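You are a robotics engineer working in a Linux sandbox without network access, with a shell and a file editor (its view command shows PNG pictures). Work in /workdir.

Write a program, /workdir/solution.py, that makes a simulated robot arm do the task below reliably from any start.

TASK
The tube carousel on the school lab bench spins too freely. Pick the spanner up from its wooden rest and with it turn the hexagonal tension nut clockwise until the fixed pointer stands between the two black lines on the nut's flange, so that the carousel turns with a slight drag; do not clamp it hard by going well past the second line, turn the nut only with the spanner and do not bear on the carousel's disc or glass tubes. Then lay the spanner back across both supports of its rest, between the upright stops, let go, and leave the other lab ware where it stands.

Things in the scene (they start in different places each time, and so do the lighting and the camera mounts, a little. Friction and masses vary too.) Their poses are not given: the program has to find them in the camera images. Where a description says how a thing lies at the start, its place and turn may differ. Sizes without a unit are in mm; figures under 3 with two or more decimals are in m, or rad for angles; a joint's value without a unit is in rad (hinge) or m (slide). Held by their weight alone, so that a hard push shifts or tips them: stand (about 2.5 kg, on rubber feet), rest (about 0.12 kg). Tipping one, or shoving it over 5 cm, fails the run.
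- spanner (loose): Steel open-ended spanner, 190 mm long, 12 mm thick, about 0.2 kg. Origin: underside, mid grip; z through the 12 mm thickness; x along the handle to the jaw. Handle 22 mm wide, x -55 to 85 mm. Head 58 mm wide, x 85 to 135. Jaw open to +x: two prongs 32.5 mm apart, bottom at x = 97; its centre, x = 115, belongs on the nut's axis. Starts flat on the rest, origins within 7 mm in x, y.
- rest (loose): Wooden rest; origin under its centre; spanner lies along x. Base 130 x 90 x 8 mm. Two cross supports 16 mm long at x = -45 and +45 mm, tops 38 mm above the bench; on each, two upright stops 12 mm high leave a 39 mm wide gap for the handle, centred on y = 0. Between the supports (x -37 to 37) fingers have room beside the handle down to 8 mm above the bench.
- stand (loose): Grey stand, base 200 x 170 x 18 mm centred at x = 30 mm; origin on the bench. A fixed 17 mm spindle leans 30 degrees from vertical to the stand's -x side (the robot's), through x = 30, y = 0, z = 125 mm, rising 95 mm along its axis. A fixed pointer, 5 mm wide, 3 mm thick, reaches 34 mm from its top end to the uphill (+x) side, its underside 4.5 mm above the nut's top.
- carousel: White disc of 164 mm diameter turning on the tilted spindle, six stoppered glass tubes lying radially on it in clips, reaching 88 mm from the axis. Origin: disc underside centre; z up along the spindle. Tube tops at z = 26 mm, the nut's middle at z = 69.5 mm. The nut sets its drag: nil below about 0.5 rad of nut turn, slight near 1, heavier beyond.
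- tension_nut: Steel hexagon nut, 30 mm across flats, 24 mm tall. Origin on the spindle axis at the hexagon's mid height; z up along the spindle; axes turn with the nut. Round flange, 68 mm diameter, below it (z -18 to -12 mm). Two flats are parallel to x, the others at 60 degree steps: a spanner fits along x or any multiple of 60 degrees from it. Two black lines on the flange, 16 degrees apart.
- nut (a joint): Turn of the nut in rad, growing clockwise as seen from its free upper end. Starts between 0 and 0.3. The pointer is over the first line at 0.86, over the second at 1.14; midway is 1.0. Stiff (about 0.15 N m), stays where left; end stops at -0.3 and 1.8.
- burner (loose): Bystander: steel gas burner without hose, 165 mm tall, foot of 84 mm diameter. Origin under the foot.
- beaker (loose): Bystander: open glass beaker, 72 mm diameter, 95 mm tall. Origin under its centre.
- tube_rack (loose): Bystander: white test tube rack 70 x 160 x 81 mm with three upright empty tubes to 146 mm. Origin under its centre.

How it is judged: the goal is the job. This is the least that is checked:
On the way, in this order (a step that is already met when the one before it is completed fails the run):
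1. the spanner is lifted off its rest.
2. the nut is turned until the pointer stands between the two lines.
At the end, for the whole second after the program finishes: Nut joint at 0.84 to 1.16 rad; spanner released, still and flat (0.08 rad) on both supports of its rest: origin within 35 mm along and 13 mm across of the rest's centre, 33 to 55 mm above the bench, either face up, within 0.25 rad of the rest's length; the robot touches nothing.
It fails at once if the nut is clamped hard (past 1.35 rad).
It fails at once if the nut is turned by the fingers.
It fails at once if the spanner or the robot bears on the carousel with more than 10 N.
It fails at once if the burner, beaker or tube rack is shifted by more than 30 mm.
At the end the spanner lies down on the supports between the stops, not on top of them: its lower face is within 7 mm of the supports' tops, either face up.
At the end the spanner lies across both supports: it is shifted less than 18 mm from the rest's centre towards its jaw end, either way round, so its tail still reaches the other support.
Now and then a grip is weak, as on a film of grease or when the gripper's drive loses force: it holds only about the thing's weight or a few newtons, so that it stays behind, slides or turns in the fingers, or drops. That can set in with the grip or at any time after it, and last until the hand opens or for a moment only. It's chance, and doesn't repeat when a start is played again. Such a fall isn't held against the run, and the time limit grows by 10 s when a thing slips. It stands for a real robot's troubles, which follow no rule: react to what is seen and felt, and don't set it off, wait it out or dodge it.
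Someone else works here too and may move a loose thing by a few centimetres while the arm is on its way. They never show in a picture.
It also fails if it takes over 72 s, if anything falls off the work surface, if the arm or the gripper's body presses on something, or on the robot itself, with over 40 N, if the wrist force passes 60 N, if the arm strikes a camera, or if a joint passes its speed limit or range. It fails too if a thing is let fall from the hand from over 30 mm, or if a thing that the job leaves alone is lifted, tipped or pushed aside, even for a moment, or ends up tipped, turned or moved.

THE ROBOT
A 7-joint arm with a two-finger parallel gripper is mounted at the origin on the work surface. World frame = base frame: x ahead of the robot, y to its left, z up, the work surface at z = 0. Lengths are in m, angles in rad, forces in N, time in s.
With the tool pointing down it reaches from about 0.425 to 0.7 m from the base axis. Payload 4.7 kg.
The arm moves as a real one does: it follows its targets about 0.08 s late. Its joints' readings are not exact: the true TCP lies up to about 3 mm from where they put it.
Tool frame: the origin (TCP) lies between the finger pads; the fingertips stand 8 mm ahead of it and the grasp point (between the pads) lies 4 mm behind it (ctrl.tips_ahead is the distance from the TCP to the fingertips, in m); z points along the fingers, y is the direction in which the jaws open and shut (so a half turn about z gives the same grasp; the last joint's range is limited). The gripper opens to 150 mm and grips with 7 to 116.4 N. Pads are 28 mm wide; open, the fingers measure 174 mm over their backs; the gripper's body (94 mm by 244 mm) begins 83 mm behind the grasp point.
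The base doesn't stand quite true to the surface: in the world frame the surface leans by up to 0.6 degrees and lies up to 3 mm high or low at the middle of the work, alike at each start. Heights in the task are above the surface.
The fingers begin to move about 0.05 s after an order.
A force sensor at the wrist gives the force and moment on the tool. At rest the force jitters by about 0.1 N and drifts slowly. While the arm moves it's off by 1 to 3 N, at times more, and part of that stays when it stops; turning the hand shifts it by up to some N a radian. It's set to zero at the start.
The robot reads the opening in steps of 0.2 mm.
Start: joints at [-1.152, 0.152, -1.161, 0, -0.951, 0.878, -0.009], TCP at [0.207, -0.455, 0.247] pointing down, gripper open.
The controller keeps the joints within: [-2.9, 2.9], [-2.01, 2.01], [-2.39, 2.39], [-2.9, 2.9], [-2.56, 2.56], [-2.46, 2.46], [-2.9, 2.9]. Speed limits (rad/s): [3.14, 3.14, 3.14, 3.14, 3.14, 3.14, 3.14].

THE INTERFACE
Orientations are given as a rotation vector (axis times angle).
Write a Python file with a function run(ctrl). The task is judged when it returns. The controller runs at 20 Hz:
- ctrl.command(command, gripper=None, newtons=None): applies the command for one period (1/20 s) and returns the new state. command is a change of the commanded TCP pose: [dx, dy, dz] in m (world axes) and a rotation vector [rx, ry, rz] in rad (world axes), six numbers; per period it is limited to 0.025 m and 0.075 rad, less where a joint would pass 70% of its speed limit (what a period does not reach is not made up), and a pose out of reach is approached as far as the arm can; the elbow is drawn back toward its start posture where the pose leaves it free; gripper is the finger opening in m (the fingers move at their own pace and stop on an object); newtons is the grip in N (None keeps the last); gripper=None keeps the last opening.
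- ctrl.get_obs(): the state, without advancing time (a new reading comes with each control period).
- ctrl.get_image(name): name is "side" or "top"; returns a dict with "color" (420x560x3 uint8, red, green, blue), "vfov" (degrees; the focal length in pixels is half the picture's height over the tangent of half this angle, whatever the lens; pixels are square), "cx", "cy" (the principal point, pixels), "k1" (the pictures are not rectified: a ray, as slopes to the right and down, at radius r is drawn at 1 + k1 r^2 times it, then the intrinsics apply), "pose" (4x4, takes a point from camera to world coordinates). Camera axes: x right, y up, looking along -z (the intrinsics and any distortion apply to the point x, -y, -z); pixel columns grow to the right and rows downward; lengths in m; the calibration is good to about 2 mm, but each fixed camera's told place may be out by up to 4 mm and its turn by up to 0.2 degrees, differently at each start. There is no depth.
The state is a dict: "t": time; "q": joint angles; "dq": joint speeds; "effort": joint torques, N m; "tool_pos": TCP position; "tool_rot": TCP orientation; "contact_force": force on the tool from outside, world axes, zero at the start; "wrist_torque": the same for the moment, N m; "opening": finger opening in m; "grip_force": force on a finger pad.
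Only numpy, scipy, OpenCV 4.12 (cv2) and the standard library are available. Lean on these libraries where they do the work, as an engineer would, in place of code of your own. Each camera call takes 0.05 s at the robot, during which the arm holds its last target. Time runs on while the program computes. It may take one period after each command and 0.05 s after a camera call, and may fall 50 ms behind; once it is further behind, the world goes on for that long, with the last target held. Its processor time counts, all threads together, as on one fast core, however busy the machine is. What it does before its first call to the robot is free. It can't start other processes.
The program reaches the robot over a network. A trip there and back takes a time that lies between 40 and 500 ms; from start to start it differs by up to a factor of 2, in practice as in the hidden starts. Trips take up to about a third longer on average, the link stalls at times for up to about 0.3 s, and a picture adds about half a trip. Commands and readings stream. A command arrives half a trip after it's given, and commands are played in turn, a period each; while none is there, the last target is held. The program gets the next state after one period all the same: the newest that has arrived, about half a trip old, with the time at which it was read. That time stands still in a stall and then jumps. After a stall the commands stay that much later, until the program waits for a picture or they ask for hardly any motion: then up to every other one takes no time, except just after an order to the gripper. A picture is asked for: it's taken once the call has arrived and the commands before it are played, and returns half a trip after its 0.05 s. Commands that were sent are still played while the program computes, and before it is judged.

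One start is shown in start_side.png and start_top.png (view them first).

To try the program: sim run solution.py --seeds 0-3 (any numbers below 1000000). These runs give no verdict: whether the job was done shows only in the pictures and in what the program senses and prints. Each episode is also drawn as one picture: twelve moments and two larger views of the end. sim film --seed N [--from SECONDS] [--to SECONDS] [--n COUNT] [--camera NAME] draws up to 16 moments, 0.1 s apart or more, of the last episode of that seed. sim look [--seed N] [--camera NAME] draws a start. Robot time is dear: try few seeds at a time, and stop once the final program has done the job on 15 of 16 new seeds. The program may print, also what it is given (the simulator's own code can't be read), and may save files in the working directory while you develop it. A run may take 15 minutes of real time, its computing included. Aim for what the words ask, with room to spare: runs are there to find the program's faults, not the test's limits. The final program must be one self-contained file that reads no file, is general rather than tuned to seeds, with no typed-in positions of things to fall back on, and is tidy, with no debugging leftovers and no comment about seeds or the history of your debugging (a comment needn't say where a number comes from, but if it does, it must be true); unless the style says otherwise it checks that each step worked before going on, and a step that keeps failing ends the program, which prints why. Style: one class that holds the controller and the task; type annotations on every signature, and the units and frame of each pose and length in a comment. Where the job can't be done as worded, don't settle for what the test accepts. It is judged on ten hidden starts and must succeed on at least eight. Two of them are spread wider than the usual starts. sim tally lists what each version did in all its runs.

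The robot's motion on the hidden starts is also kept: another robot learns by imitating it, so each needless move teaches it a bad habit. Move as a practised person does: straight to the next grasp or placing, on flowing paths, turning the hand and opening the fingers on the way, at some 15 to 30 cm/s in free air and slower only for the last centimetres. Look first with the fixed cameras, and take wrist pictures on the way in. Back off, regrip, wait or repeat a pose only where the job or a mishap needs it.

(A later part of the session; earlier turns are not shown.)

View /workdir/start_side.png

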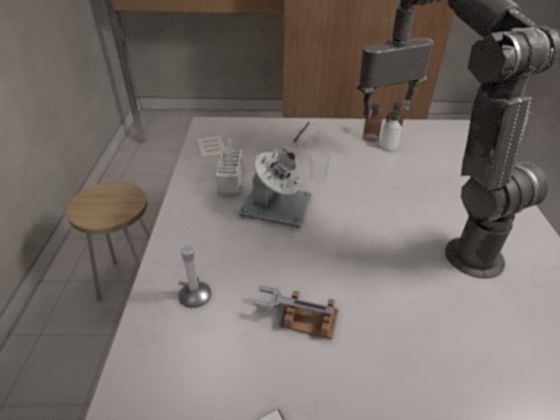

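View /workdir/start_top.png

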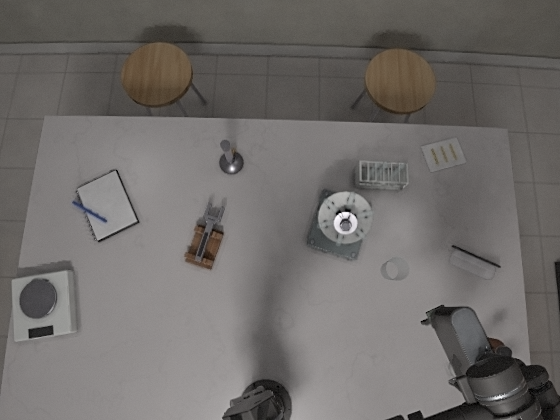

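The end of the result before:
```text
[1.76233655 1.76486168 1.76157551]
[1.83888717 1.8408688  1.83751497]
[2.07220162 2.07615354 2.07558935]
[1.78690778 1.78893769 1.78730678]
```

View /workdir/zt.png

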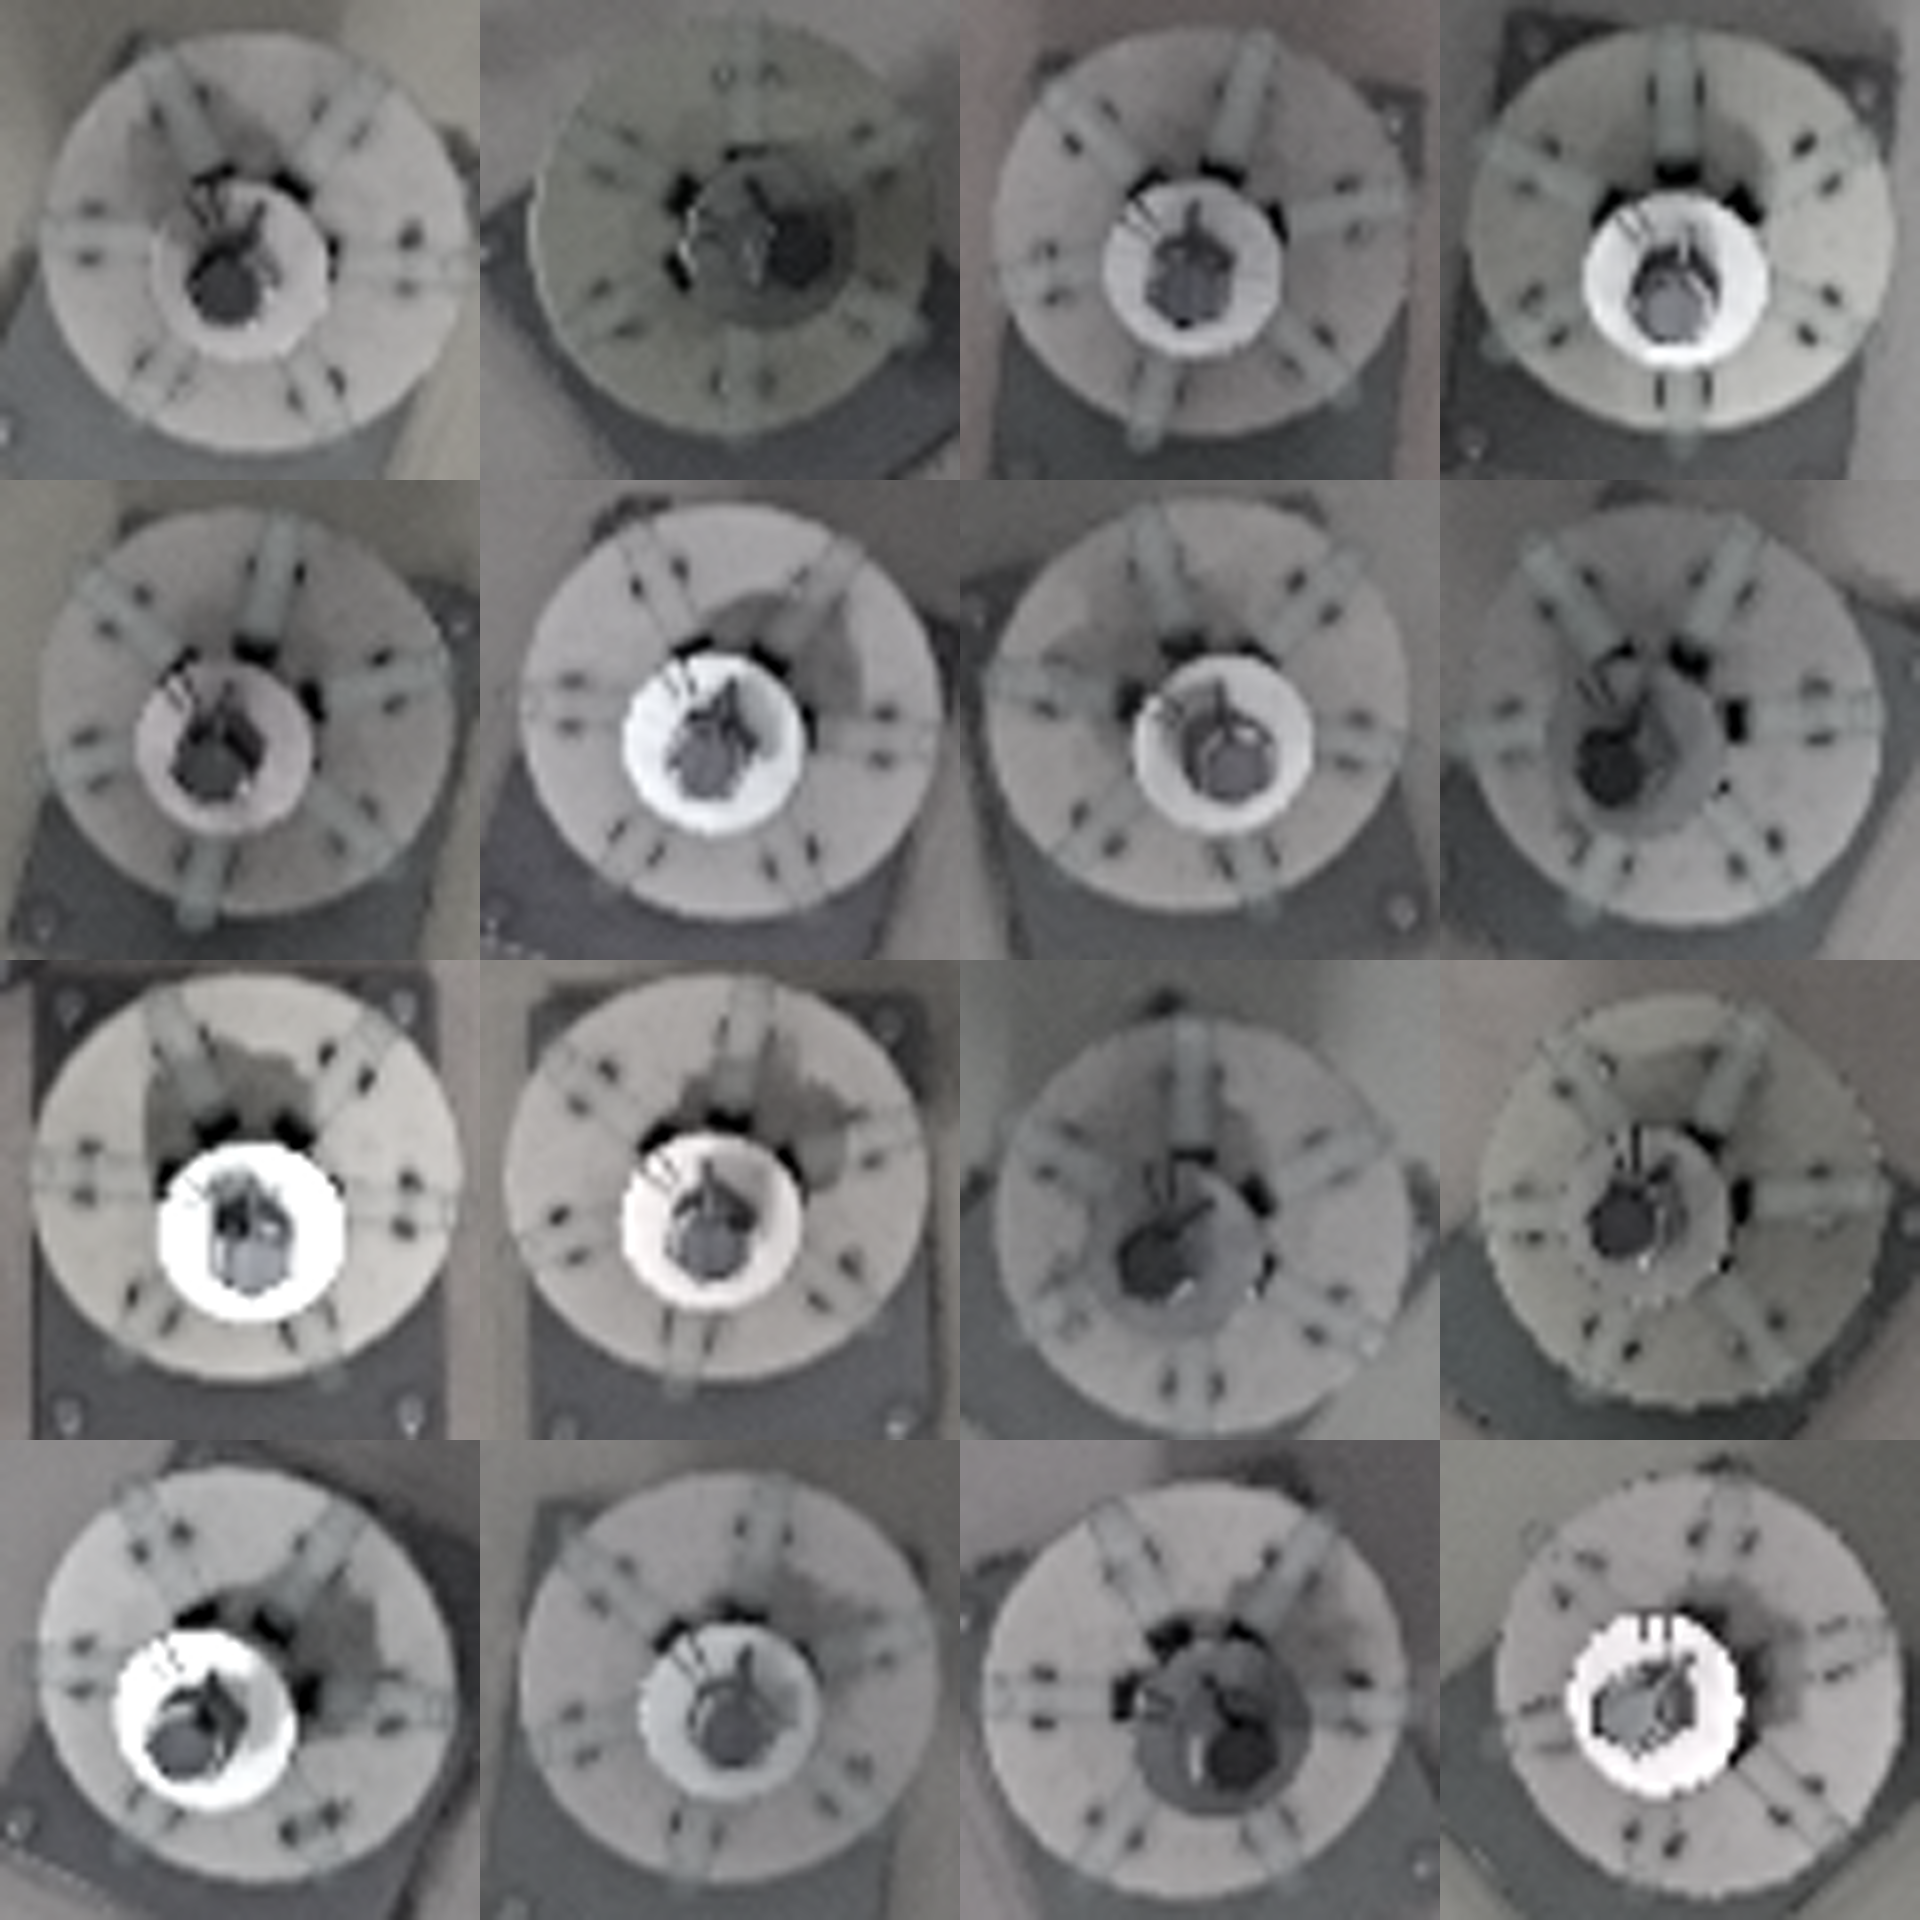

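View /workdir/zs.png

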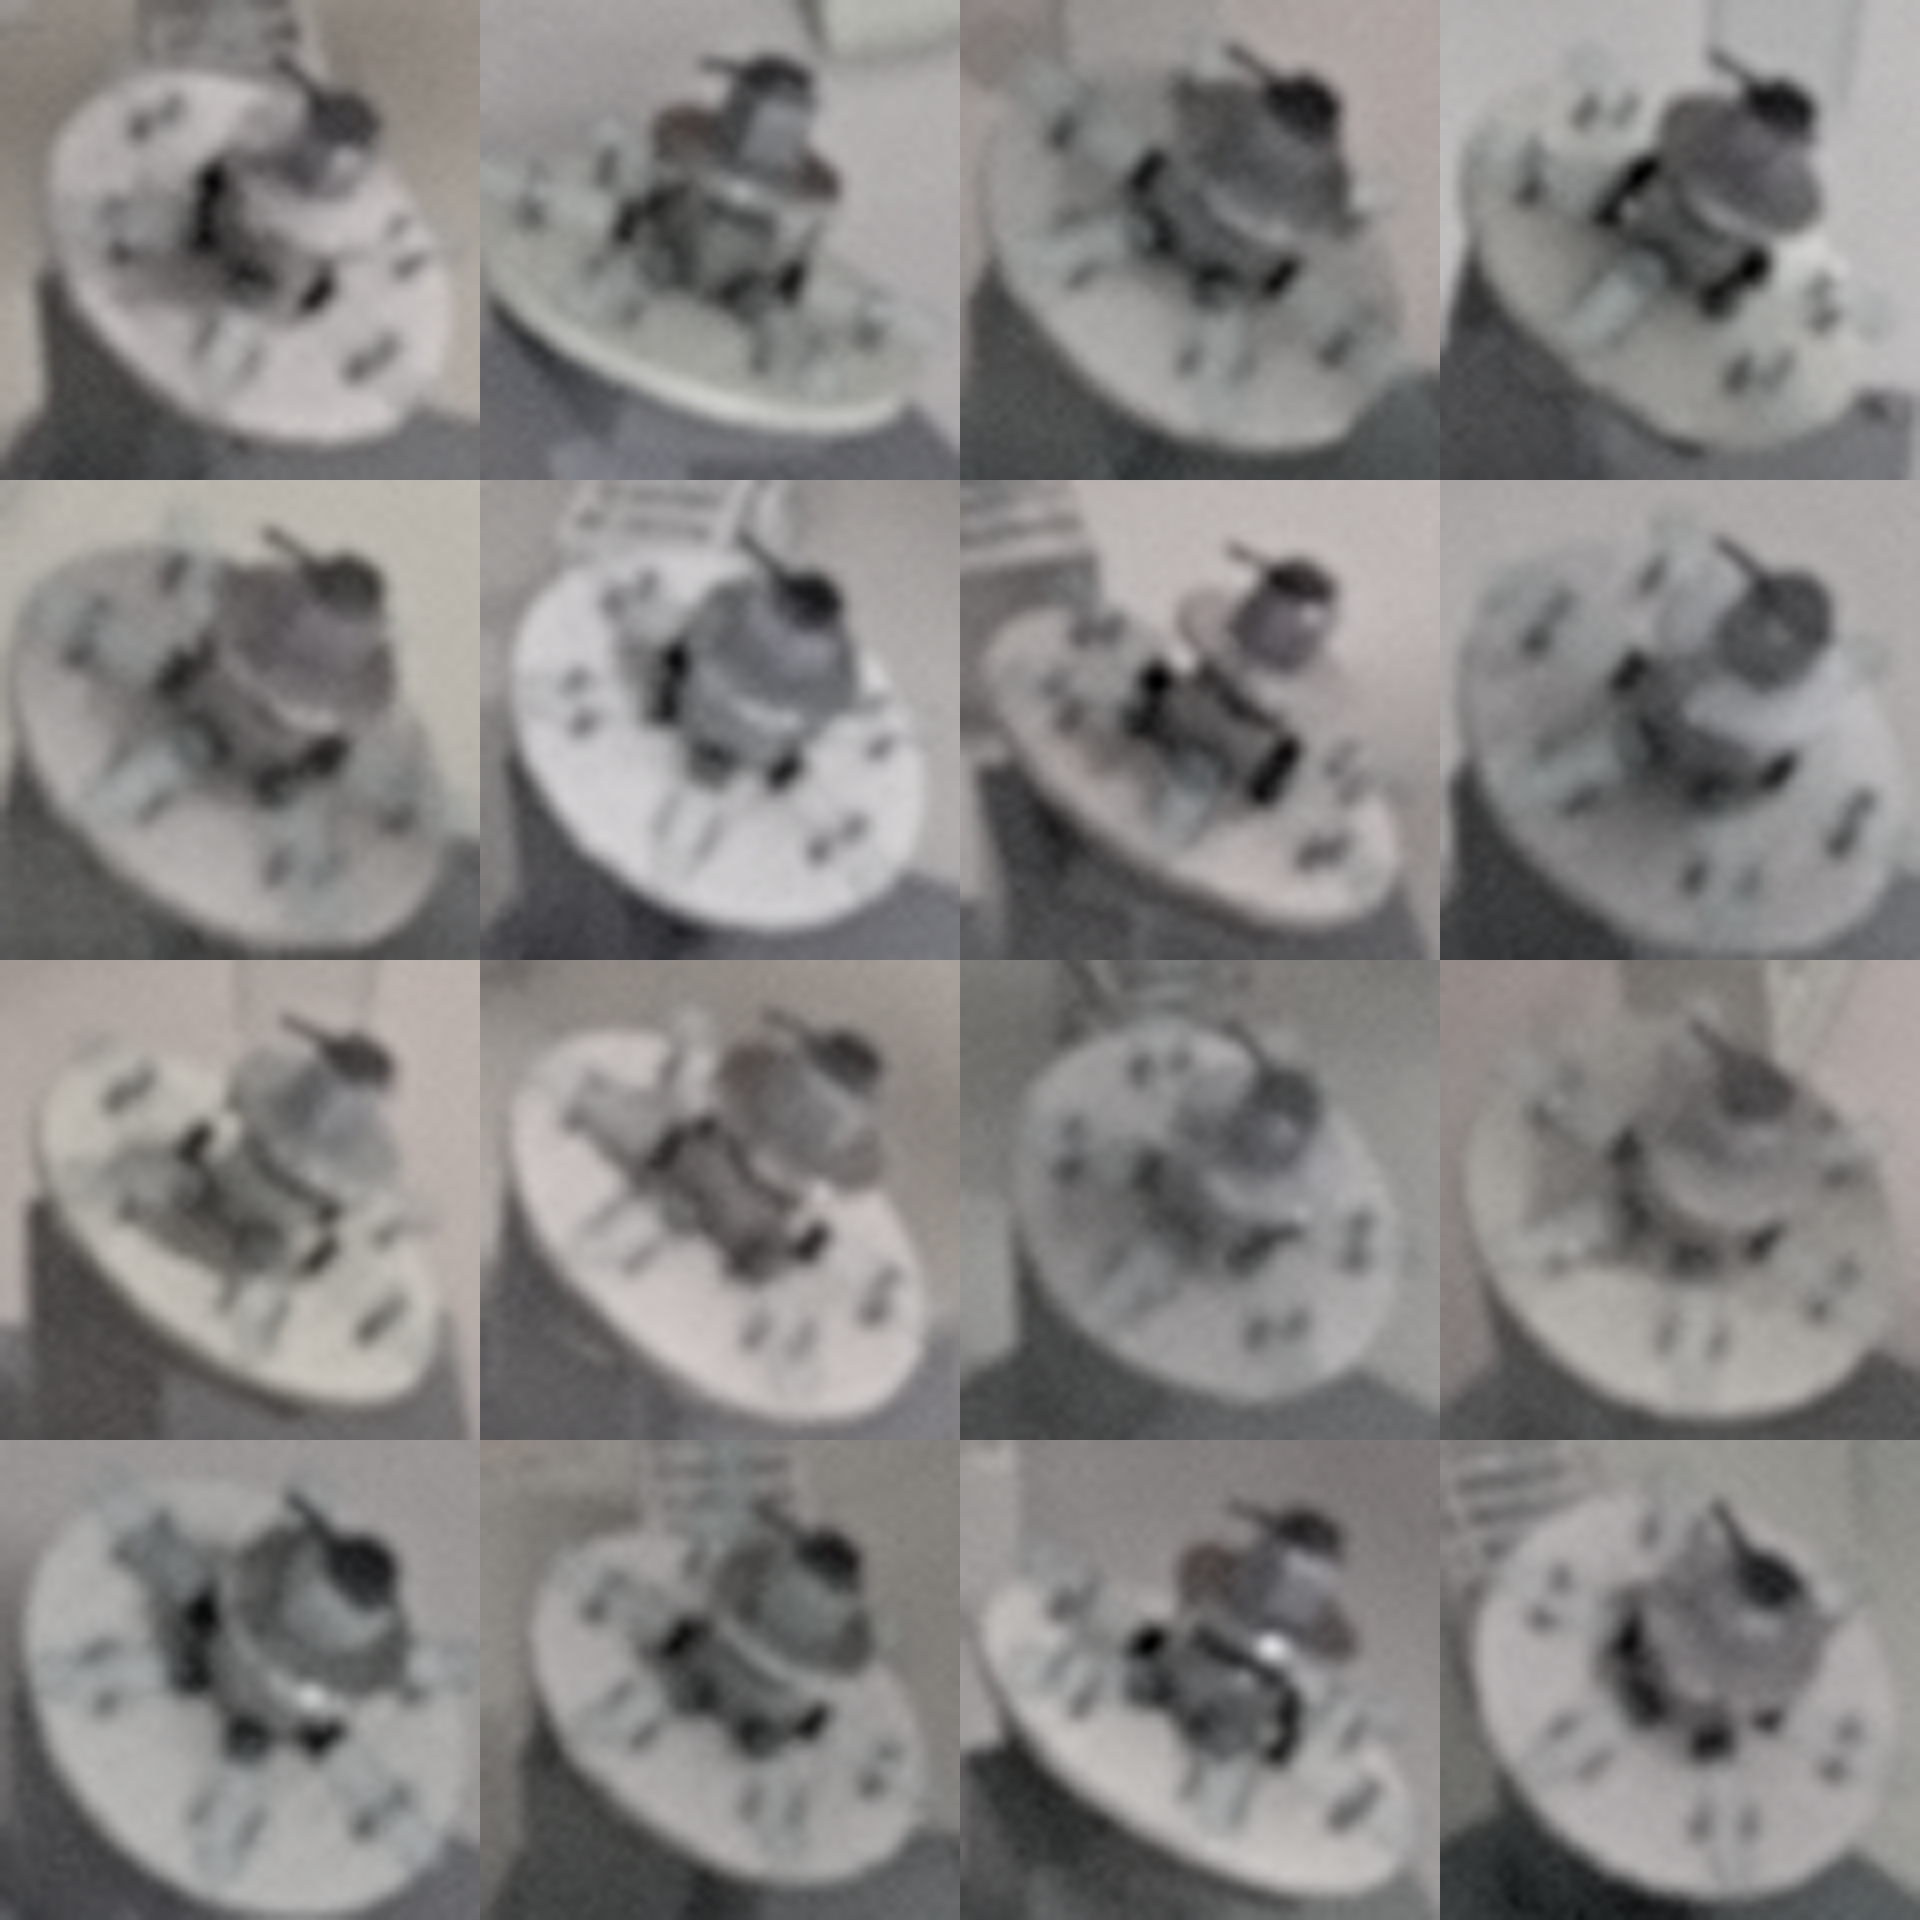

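```bash
cd /workdir; cat > vis.py <<'E'
from __future__ import annotations
import numpy as np, cv2, pickle, time
from scipy.spatial.transform import Rotation
cv2.setNumThreads(1)
MM=1e-3
def pose(p=(0,0,0),r=(0,0,0)):
    T=np.eye(4);T[:3,:3]=cv2.Rodrigues(np.array(r,float))[0];T[:3,3]=p;return T
def apply(T,P): return P@T[:3,:3].T+T[:3,3]
inv=np.linalg.inv
class View:
    def __init__(s,im):
        s.rgb=im['color'].astype(np.float32); s.T=inv(im['pose']); s.eye=im['pose'][:3,3]
        s.f=s.rgb.shape[0]/2/np.tan(np.radians(im['vfov'])/2); s.c=np.array([im['cx'],im['cy']]); s.k1=im['k1']; s.shift=np.zeros(2)
    def project(s,P):
        q=apply(s.T,P); u=q[...,:2]/q[...,2:]*[-1,1]
        return u*(1+s.k1*(u*u).sum(-1,keepdims=True))*s.f+s.c+s.shift
    def sample(s,px,mode=cv2.INTER_LINEAR):
        return cv2.remap(s.rgb,px.astype(np.float32),None,mode,borderMode=cv2.BORDER_REPLICATE)
    def ortho(s,T,xs,ys,mode=cv2.INTER_LINEAR):
        X,Y=np.meshgrid(xs,ys)
        return s.sample(s.project(apply(T,np.dstack([X,Y,0*X]))),mode)
def rect(x0,x1,y0,y1): return np.array([(x0,y0),(x1,y0),(x1,y1),(x0,y1)],float)
def ngon(r,n=24): a=np.arange(n)*2*np.pi/n; return r*np.c_[np.cos(a),np.sin(a)]
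def along(A,B,step):
    P=[];D=[]
    for a,b in zip(A,B):
        L=np.linalg.norm(b-a);n=max(1,round(L/step))
        P.append(a+(np.arange(n)[:,None]+.5)/n*(b-a));D.append(np.tile((b-a)/L,(n,1)))
    return np.vstack(P),np.vstack(D)
def search(views,polys,z,box,yaws,cell):
    xs=np.arange(box[0],box[1],cell);ys=np.arange(box[2],box[3],cell)
    F=0
    for v in views:
        g=np.log(cv2.GaussianBlur(v.ortho(pose((0,0,z)),xs,ys).mean(2),(0,0),.8)+15)
        G=cv2.Sobel(g,-1,1,0)/8+1j*cv2.Sobel(g,-1,0,1)/8
        F=F+G*G/(abs(G)**2+.04**2)
    P,D=along(np.vstack(polys)*MM,np.vstack([np.roll(p,-1,0) for p in polys])*MM,2*cell)
    P=P@[1,1j];D=D@[1,1j]
    m=int(abs(P).max()/cell)+2;H,W=F.shape
    F=np.pad(F,m);Fr=F.real.copy();Fi=F.imag.copy()
    out=[]
    for a in yaws:
        e=np.exp(1j*a);S=np.zeros((H,W),np.float32)
        for p,d in zip(P*e/cell,-(D*e)**2):
            i,j=m+round(p.imag),m+round(p.real)
            S+=Fr[i:i+H,j:j+W]*float(d.real)+Fi[i:i+H,j:j+W]*float(d.imag)
        i,j=np.unravel_index(S.argmax(),S.shape);out.append((S[i,j]/len(P)/len(views),xs[j],ys[i],a))
    return sorted(out)[::-1]
def load(s,k=0):
    d=pickle.load(open(f'data/s{s}.pkl','rb'))['ims'];return [View(d[2*k][1]),View(d[2*k+1][1])]
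class Model:
    def __init__(s): s.P=[];s.D=[];s.solids=[];s.tag=[]
    def prism(s,poly,z0,z1,T=np.eye(4),edges='tbv',step=4,tag=''):
        n=len(poly);lo=np.c_[poly,np.full(n,z0)]*MM;hi=np.c_[poly,np.full(n,z1)]*MM
        for k,A,B in(('t',hi,np.roll(hi,-1,0)),('b',lo,np.roll(lo,-1,0)),('v',lo,hi)):
            if k in edges:
                P,D=along(apply(T,A),apply(T,B),step*MM);s.P.append(P);s.D.append(D);s.tag+=[tag+k]*len(P)
        if z1>z0:
            N=np.cross(np.roll(hi,-1,0)-hi,[0,0,1.]);N=np.vstack([N/np.linalg.norm(N,axis=1)[:,None],[0,0,1],[0,0,-1]])@T[:3,:3].T
            s.solids.append((N,(N*apply(T,np.vstack([hi,hi[0],lo[0]]))).sum(1)))
        return s
    def done(s): s.P=np.vstack(s.P);s.D=np.vstack(s.D);s.tag=np.array(s.tag);return s
    def hides(s,P,eye):
        h=np.zeros(len(P),bool)
        for N,d in s.solids:
            gap=d-2e-4-P@N.T;rate=(eye-P)@N.T;t=gap/(rate+1e-12)
            h|=np.where(rate<0,t,0).max(1).clip(0)<np.where(rate>=0,t,1).min(1)
        return h
def fit(views,M,T,sig,shift=1.0,widths=(2,1.2,.7)):
    # params: 6 object-frame + 2 per view
    sig=np.r_[sig,[shift]*(2*len(views))];tot=np.r_[np.zeros(6),np.concatenate([v.shift for v in views])*(shift>.1)]
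    o=np.arange(-5,5.01,.25)
    for w in widths:
        Js=[];Es=[];info=[]
        for k,v in enumerate(views):
            vis=~M.hides(M.P,apply(inv(T),v.eye));P=M.P[vis];D=M.D[vis]
            px=v.project(apply(T,P));A=np.stack([(v.project(apply(T,P+1e-4*e))-px)/1e-4 for e in np.eye(3)],-1)
            t=np.einsum('nij,nj->ni',A,D);n=t[:,::-1]*[1,-1]/np.linalg.norm(t,axis=1)[:,None]
            g=np.einsum('ni,nij->nj',n,A);J=np.zeros((len(P),len(sig)));J[:,:3]=g;J[:,3:6]=np.cross(P,g);J[:,6+2*k:8+2*k]=n
            pr=v.sample(px[:,None]+n[:,None]*np.arange(-5.5,5.51,.25)[None,:,None],cv2.INTER_CUBIC)
            E=((pr[:,4:]-pr[:,:-4])**2).mean(2);E=E/(E.max(1,keepdims=True)+8**2)
            Js.append(J);Es.append(E);info.append((vis,n,g))
        J=np.vstack(Js);E=np.vstack(Es);d=np.zeros(len(sig))
        pk=np.zeros_like(E);pk[:,1:-1]=E[:,1:-1]*((E[:,1:-1]>E[:,2:])&(E[:,1:-1]>=E[:,:-2]));pk=np.sqrt(pk)*(pk>.03)
        for it in range(6):
            r=J@d;K=pk*np.exp(-.5*((o-r[:,None])/w)**2);m=K.sum(1);tg=K@o/(m+1e-9);W=m/(m+.5)/.7**2
            H=J.T@(J*W[:,None])+np.diag(sig**-2.)
            d=np.linalg.solve(H,J.T@(W*tg)-tot/sig**2)
        tot+=d;T=T@pose(d[:3],d[3:6])
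        for k,v in enumerate(views): v.shift=v.shift+d[6+2*k:8+2*k]
    return T,m.mean(),(info,tg-J@d,m)
def yaw(T): return np.arctan2(T[1,0],T[0,0])
SP=pose((.03,0,.125),(0,-np.pi/6,0))
def stand_model(s0=3,th=6):
    return Model().prism(rect(-70,130,-85,85),3,18,edges='t',step=6,tag='base').prism(ngon(82,48),s0,s0+th,SP,'tb',6,'disc').prism(ngon(34),s0+51.5,s0+57.5,SP,'t',4,'fl').prism(ngon(16,12),s0+57.5,s0+88,SP,'').done()
def rest_model():
    M=Model().prism(rect(-65,65,-45,45),0,8,edges='tb',tag='base')
    for x in(-45,45):
        M.prism(rect(x-8,x+8,-35,35),8,38,edges='')
    return M.done()
OUT=np.array([(-55,-11),(85,-11),(85,-29),(135,-29),(135,-16.25),(97,-16.25),(97,16.25),(135,16.25),(135,29),(85,29),(85,11),(-55,11)],float)
E
cat > t1.py <<'E'
from vis import *
R={}
for s in range(16):
    V=load(s);t=time.time()
    c=search(V,[rect(-70,130,-85,85)],.018,(.25,.95,-.55,.55),np.radians(np.arange(-75,76,5)),.005)
    T,q,_=fit(V,stand_model(),pose((c[0][1],c[0][2],0),(0,0,c[0][3])),[.02,.02,.002,.005,.005,.2])
    print(s,np.round(c[0],3),T[:3,3].round(4),round(yaw(T),3),round(q,2),[v.shift.round(2) for v in V],round(time.time()-t,2))
    sh=[v.shift for v in V]
    c=search(V,[OUT,rect(-40,40,-6,6)],.05,(.25,.8,-.0,.55),np.radians(np.arange(-40,41,3)),.003)
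    S,q,_=fit(V,Model().prism(OUT,12,12,edges='t').done(),pose((c[0][1],c[0][2],.038),(0,0,c[0][3])),[.02,.02,.002,.005,.005,.2],widths=(1,.7))
    print('     ',np.round(c[0],3),S[:3,3].round(4),round(yaw(S),3),round(q,2),[v.shift.round(2) for v in V])
    R[s]=(T,sh,S,[v.shift for v in V])
pickle.dump(R,open('R.pkl','wb'))
A=np.zeros((2,2,500,800,3))
for s,(T,sh,S,sh2) in R.items():
    for k,v in enumerate(load(s)):
        v.shift=sh2[k];A[0,k]+=v.ortho(S@pose((0,0,.012)),np.arange(800)/3e3-.1,.08333-np.arange(500)/3e3,cv2.INTER_CUBIC)
        v.shift=sh[k];A[1,k]+=v.ortho(T@SP@pose((0,0,.06)) if k else T@SP@pose((0,0,.03),(np.pi/2,0,0)),np.arange(800)/3e3-.13333,.08333-np.arange(500)/3e3,cv2.INTER_CUBIC)
cv2.imwrite('z.png',np.vstack([np.hstack(a) for a in A])[...,::-1]/16*1.4)
E
python3 t1.py
```

View /workdir/z.png

```text
0 [ 0.388  0.61  -0.16  -0.436] [ 0.6185 -0.1622  0.0011] -0.433 0.64 [array([1.26, 0.19]), array([-0.08, -0.59])] 0.07
      [0.488 0.487 0.198 0.244] [0.4872 0.2017 0.0375] 0.217 0.6 [array([0.81, 0.57]), array([ 0.79, -1.1 ])]
1 [ 0.462  0.665 -0.025  0.611] [ 0.6695 -0.0224  0.0022] 0.599 0.64 [array([-0.78, -0.77]), array([0.69, 1.09])] 0.07
      [ 0.54   0.469  0.144 -0.017] [0.4694 0.1409 0.0389] 0.001 0.64 [array([-0.44, -0.72]), array([-0.38,  0.52])]
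2 [ 0.336  0.605 -0.02  -0.262] [ 0.6067 -0.0311  0.0012] -0.202 0.7 [array([0.02, 0.36]), array([ 0.82, -0.25])] 0.07
      [ 0.501  0.532  0.243 -0.279] [0.5301 0.2445 0.0384] -0.284 0.62 [array([0.15, 0.06]), array([ 0.42, -0.36])]
3 [ 0.474  0.495 -0.09  -0.087] [ 4.969e-01 -9.320e-02 -4.000e-04] -0.128 0.7 [array([0.17, 0.  ]), array([-0.59, -0.05])] 0.08
      [ 0.489  0.352  0.264 -0.175] [0.3522 0.2663 0.038 ] -0.178 0.63 [array([0.19, 0.39]), array([ 0.04, -0.47])]
4 [ 0.452  0.575  0.015 -0.087] [ 0.5773  0.0041 -0.0009] -0.157 0.7 [array([ 0.23, -0.65]), array([-0.88,  0.01])] 0.07
      [ 0.462  0.532  0.33  -0.175] [0.5307 0.3303 0.039 ] -0.168 0.62 [array([ 0.17, -0.15]), array([-0.91, -0.53])]
5 [ 0.42   0.605 -0.125 -0.436] [ 0.6111 -0.1246 -0.001 ] -0.436 0.7 [array([0.13, 0.06]), array([0.14, 0.37])] 0.07
      [ 0.49   0.49   0.114 -0.279] [0.4907 0.1132 0.0373] -0.294 0.63 [array([0.18, 0.36]), array([ 0.03, -0.2 ])]
6 [ 0.46   0.59  -0.1    0.262] [ 0.5932 -0.112   0.0012] 0.261 0.65 [array([-0.25, -0.35]), array([0.69, 0.33])] 0.07
      [ 0.541  0.487  0.231 -0.017] [0.4875 0.2315 0.0381] -0.039 0.64 [array([-0.06,  0.18]), array([0.35, 0.02])]
7 [ 0.491  0.54   0.005 -0.262] [5.376e-01 1.000e-04 1.200e-03] -0.368 0.62 [array([ 0.23, -0.27]), array([0.29, 0.35])] 0.07
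      [0.488 0.472 0.219 0.297] [0.4712 0.2177 0.0377] 0.301 0.63 [array([0.06, 0.07]), array([ 0.21, -0.09])]
8 [ 0.501  0.485 -0.075  0.   ] [ 4.835e-01 -7.400e-02  3.000e-04] 0.039 0.68 [array([ 0.11, -0.62]), array([-0.59, -0.44])] 0.07
      [ 0.551  0.445  0.135 -0.017] [0.4453 0.1362 0.0382] -0.041 0.66 [array([ 0.25, -0.05]), array([-0.43, -0.44])]
9 [0.409 0.545 0.005 0.   ] [ 0.5438 -0.0017 -0.0016] -0.019 0.68 [array([0.41, 0.47]), array([-0.  , -0.81])] 0.07
      [0.509 0.469 0.306 0.349] [0.4701 0.3069 0.0368] 0.361 0.67 [array([0.73, 0.53]), array([ 0.29, -1.45])]
10 [ 0.323  0.585 -0.19  -0.611] [ 5.841e-01 -1.962e-01  5.000e-04] -0.705 0.66 [array([0.63, 0.83]), array([0.07, 0.05])] 0.07
      [0.438 0.424 0.297 0.349] [0.4231 0.2977 0.0372] 0.316 0.63 [array([0.34, 0.76]), array([ 0.17, -0.61])]
11 [ 0.33   0.67  -0.1   -0.524] [ 6.686e-01 -1.073e-01  2.000e-04] -0.617 0.65 [array([-0.99, -0.13]), array([-0.92,  1.16])] 0.07
      [0.204 0.442 0.222 0.087] [0.4443 0.2198 0.039 ] 0.111 0.43 [array([-1.04, -1.42]), array([-1.72,  1.3 ])]
12 [ 0.501  0.5    0.03  -0.524] [ 0.4959  0.0245 -0.0008] -0.547 0.68 [array([-0.33, -1.15]), array([-1.47,  0.49])] 0.07
      [ 0.514  0.514  0.282 -0.227] [0.5158 0.2802 0.038 ] -0.209 0.61 [array([ 0.09, -0.43]), array([-1.25,  0.08])]
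13 [ 0.381  0.64  -0.15  -0.175] [ 0.6424 -0.1609  0.0025] -0.165 0.69 [array([ 1.67, -1.09]), array([-0.06, -1.09])] 0.07
      [ 0.375  0.466  0.336 -0.175] [0.4635 0.3322 0.039 ] -0.147 0.5 [array([ 0.08, -0.96]), array([-1.37, -0.01])]
14 [ 0.407  0.545 -0.035  0.436] [ 0.5481 -0.0386  0.0016] 0.409 0.64 [array([-0.41, -0.34]), array([-0.34,  0.74])] 0.07
      [0.54  0.556 0.168 0.192] [0.5566 0.1658 0.0381] 0.206 0.65 [array([-0.56, -0.38]), array([-0.83,  0.5 ])]
15 [ 0.456  0.565 -0.11  -0.785] [ 5.644e-01 -1.177e-01 -5.000e-04] -0.822 0.72 [array([ 0.89, -0.04]), array([-0.54, -0.23])] 0.07
      [ 0.53   0.427  0.177 -0.017] [0.4278 0.1787 0.038 ] -0.025 0.64 [array([ 0.6 , -0.18]), array([ 0.45, -0.68])]
[ WARN:0@5.213] global loadsave.cpp:1063 imwrite_ Unsupported depth image for selected encoder is fallbacked to CV_8U.
```

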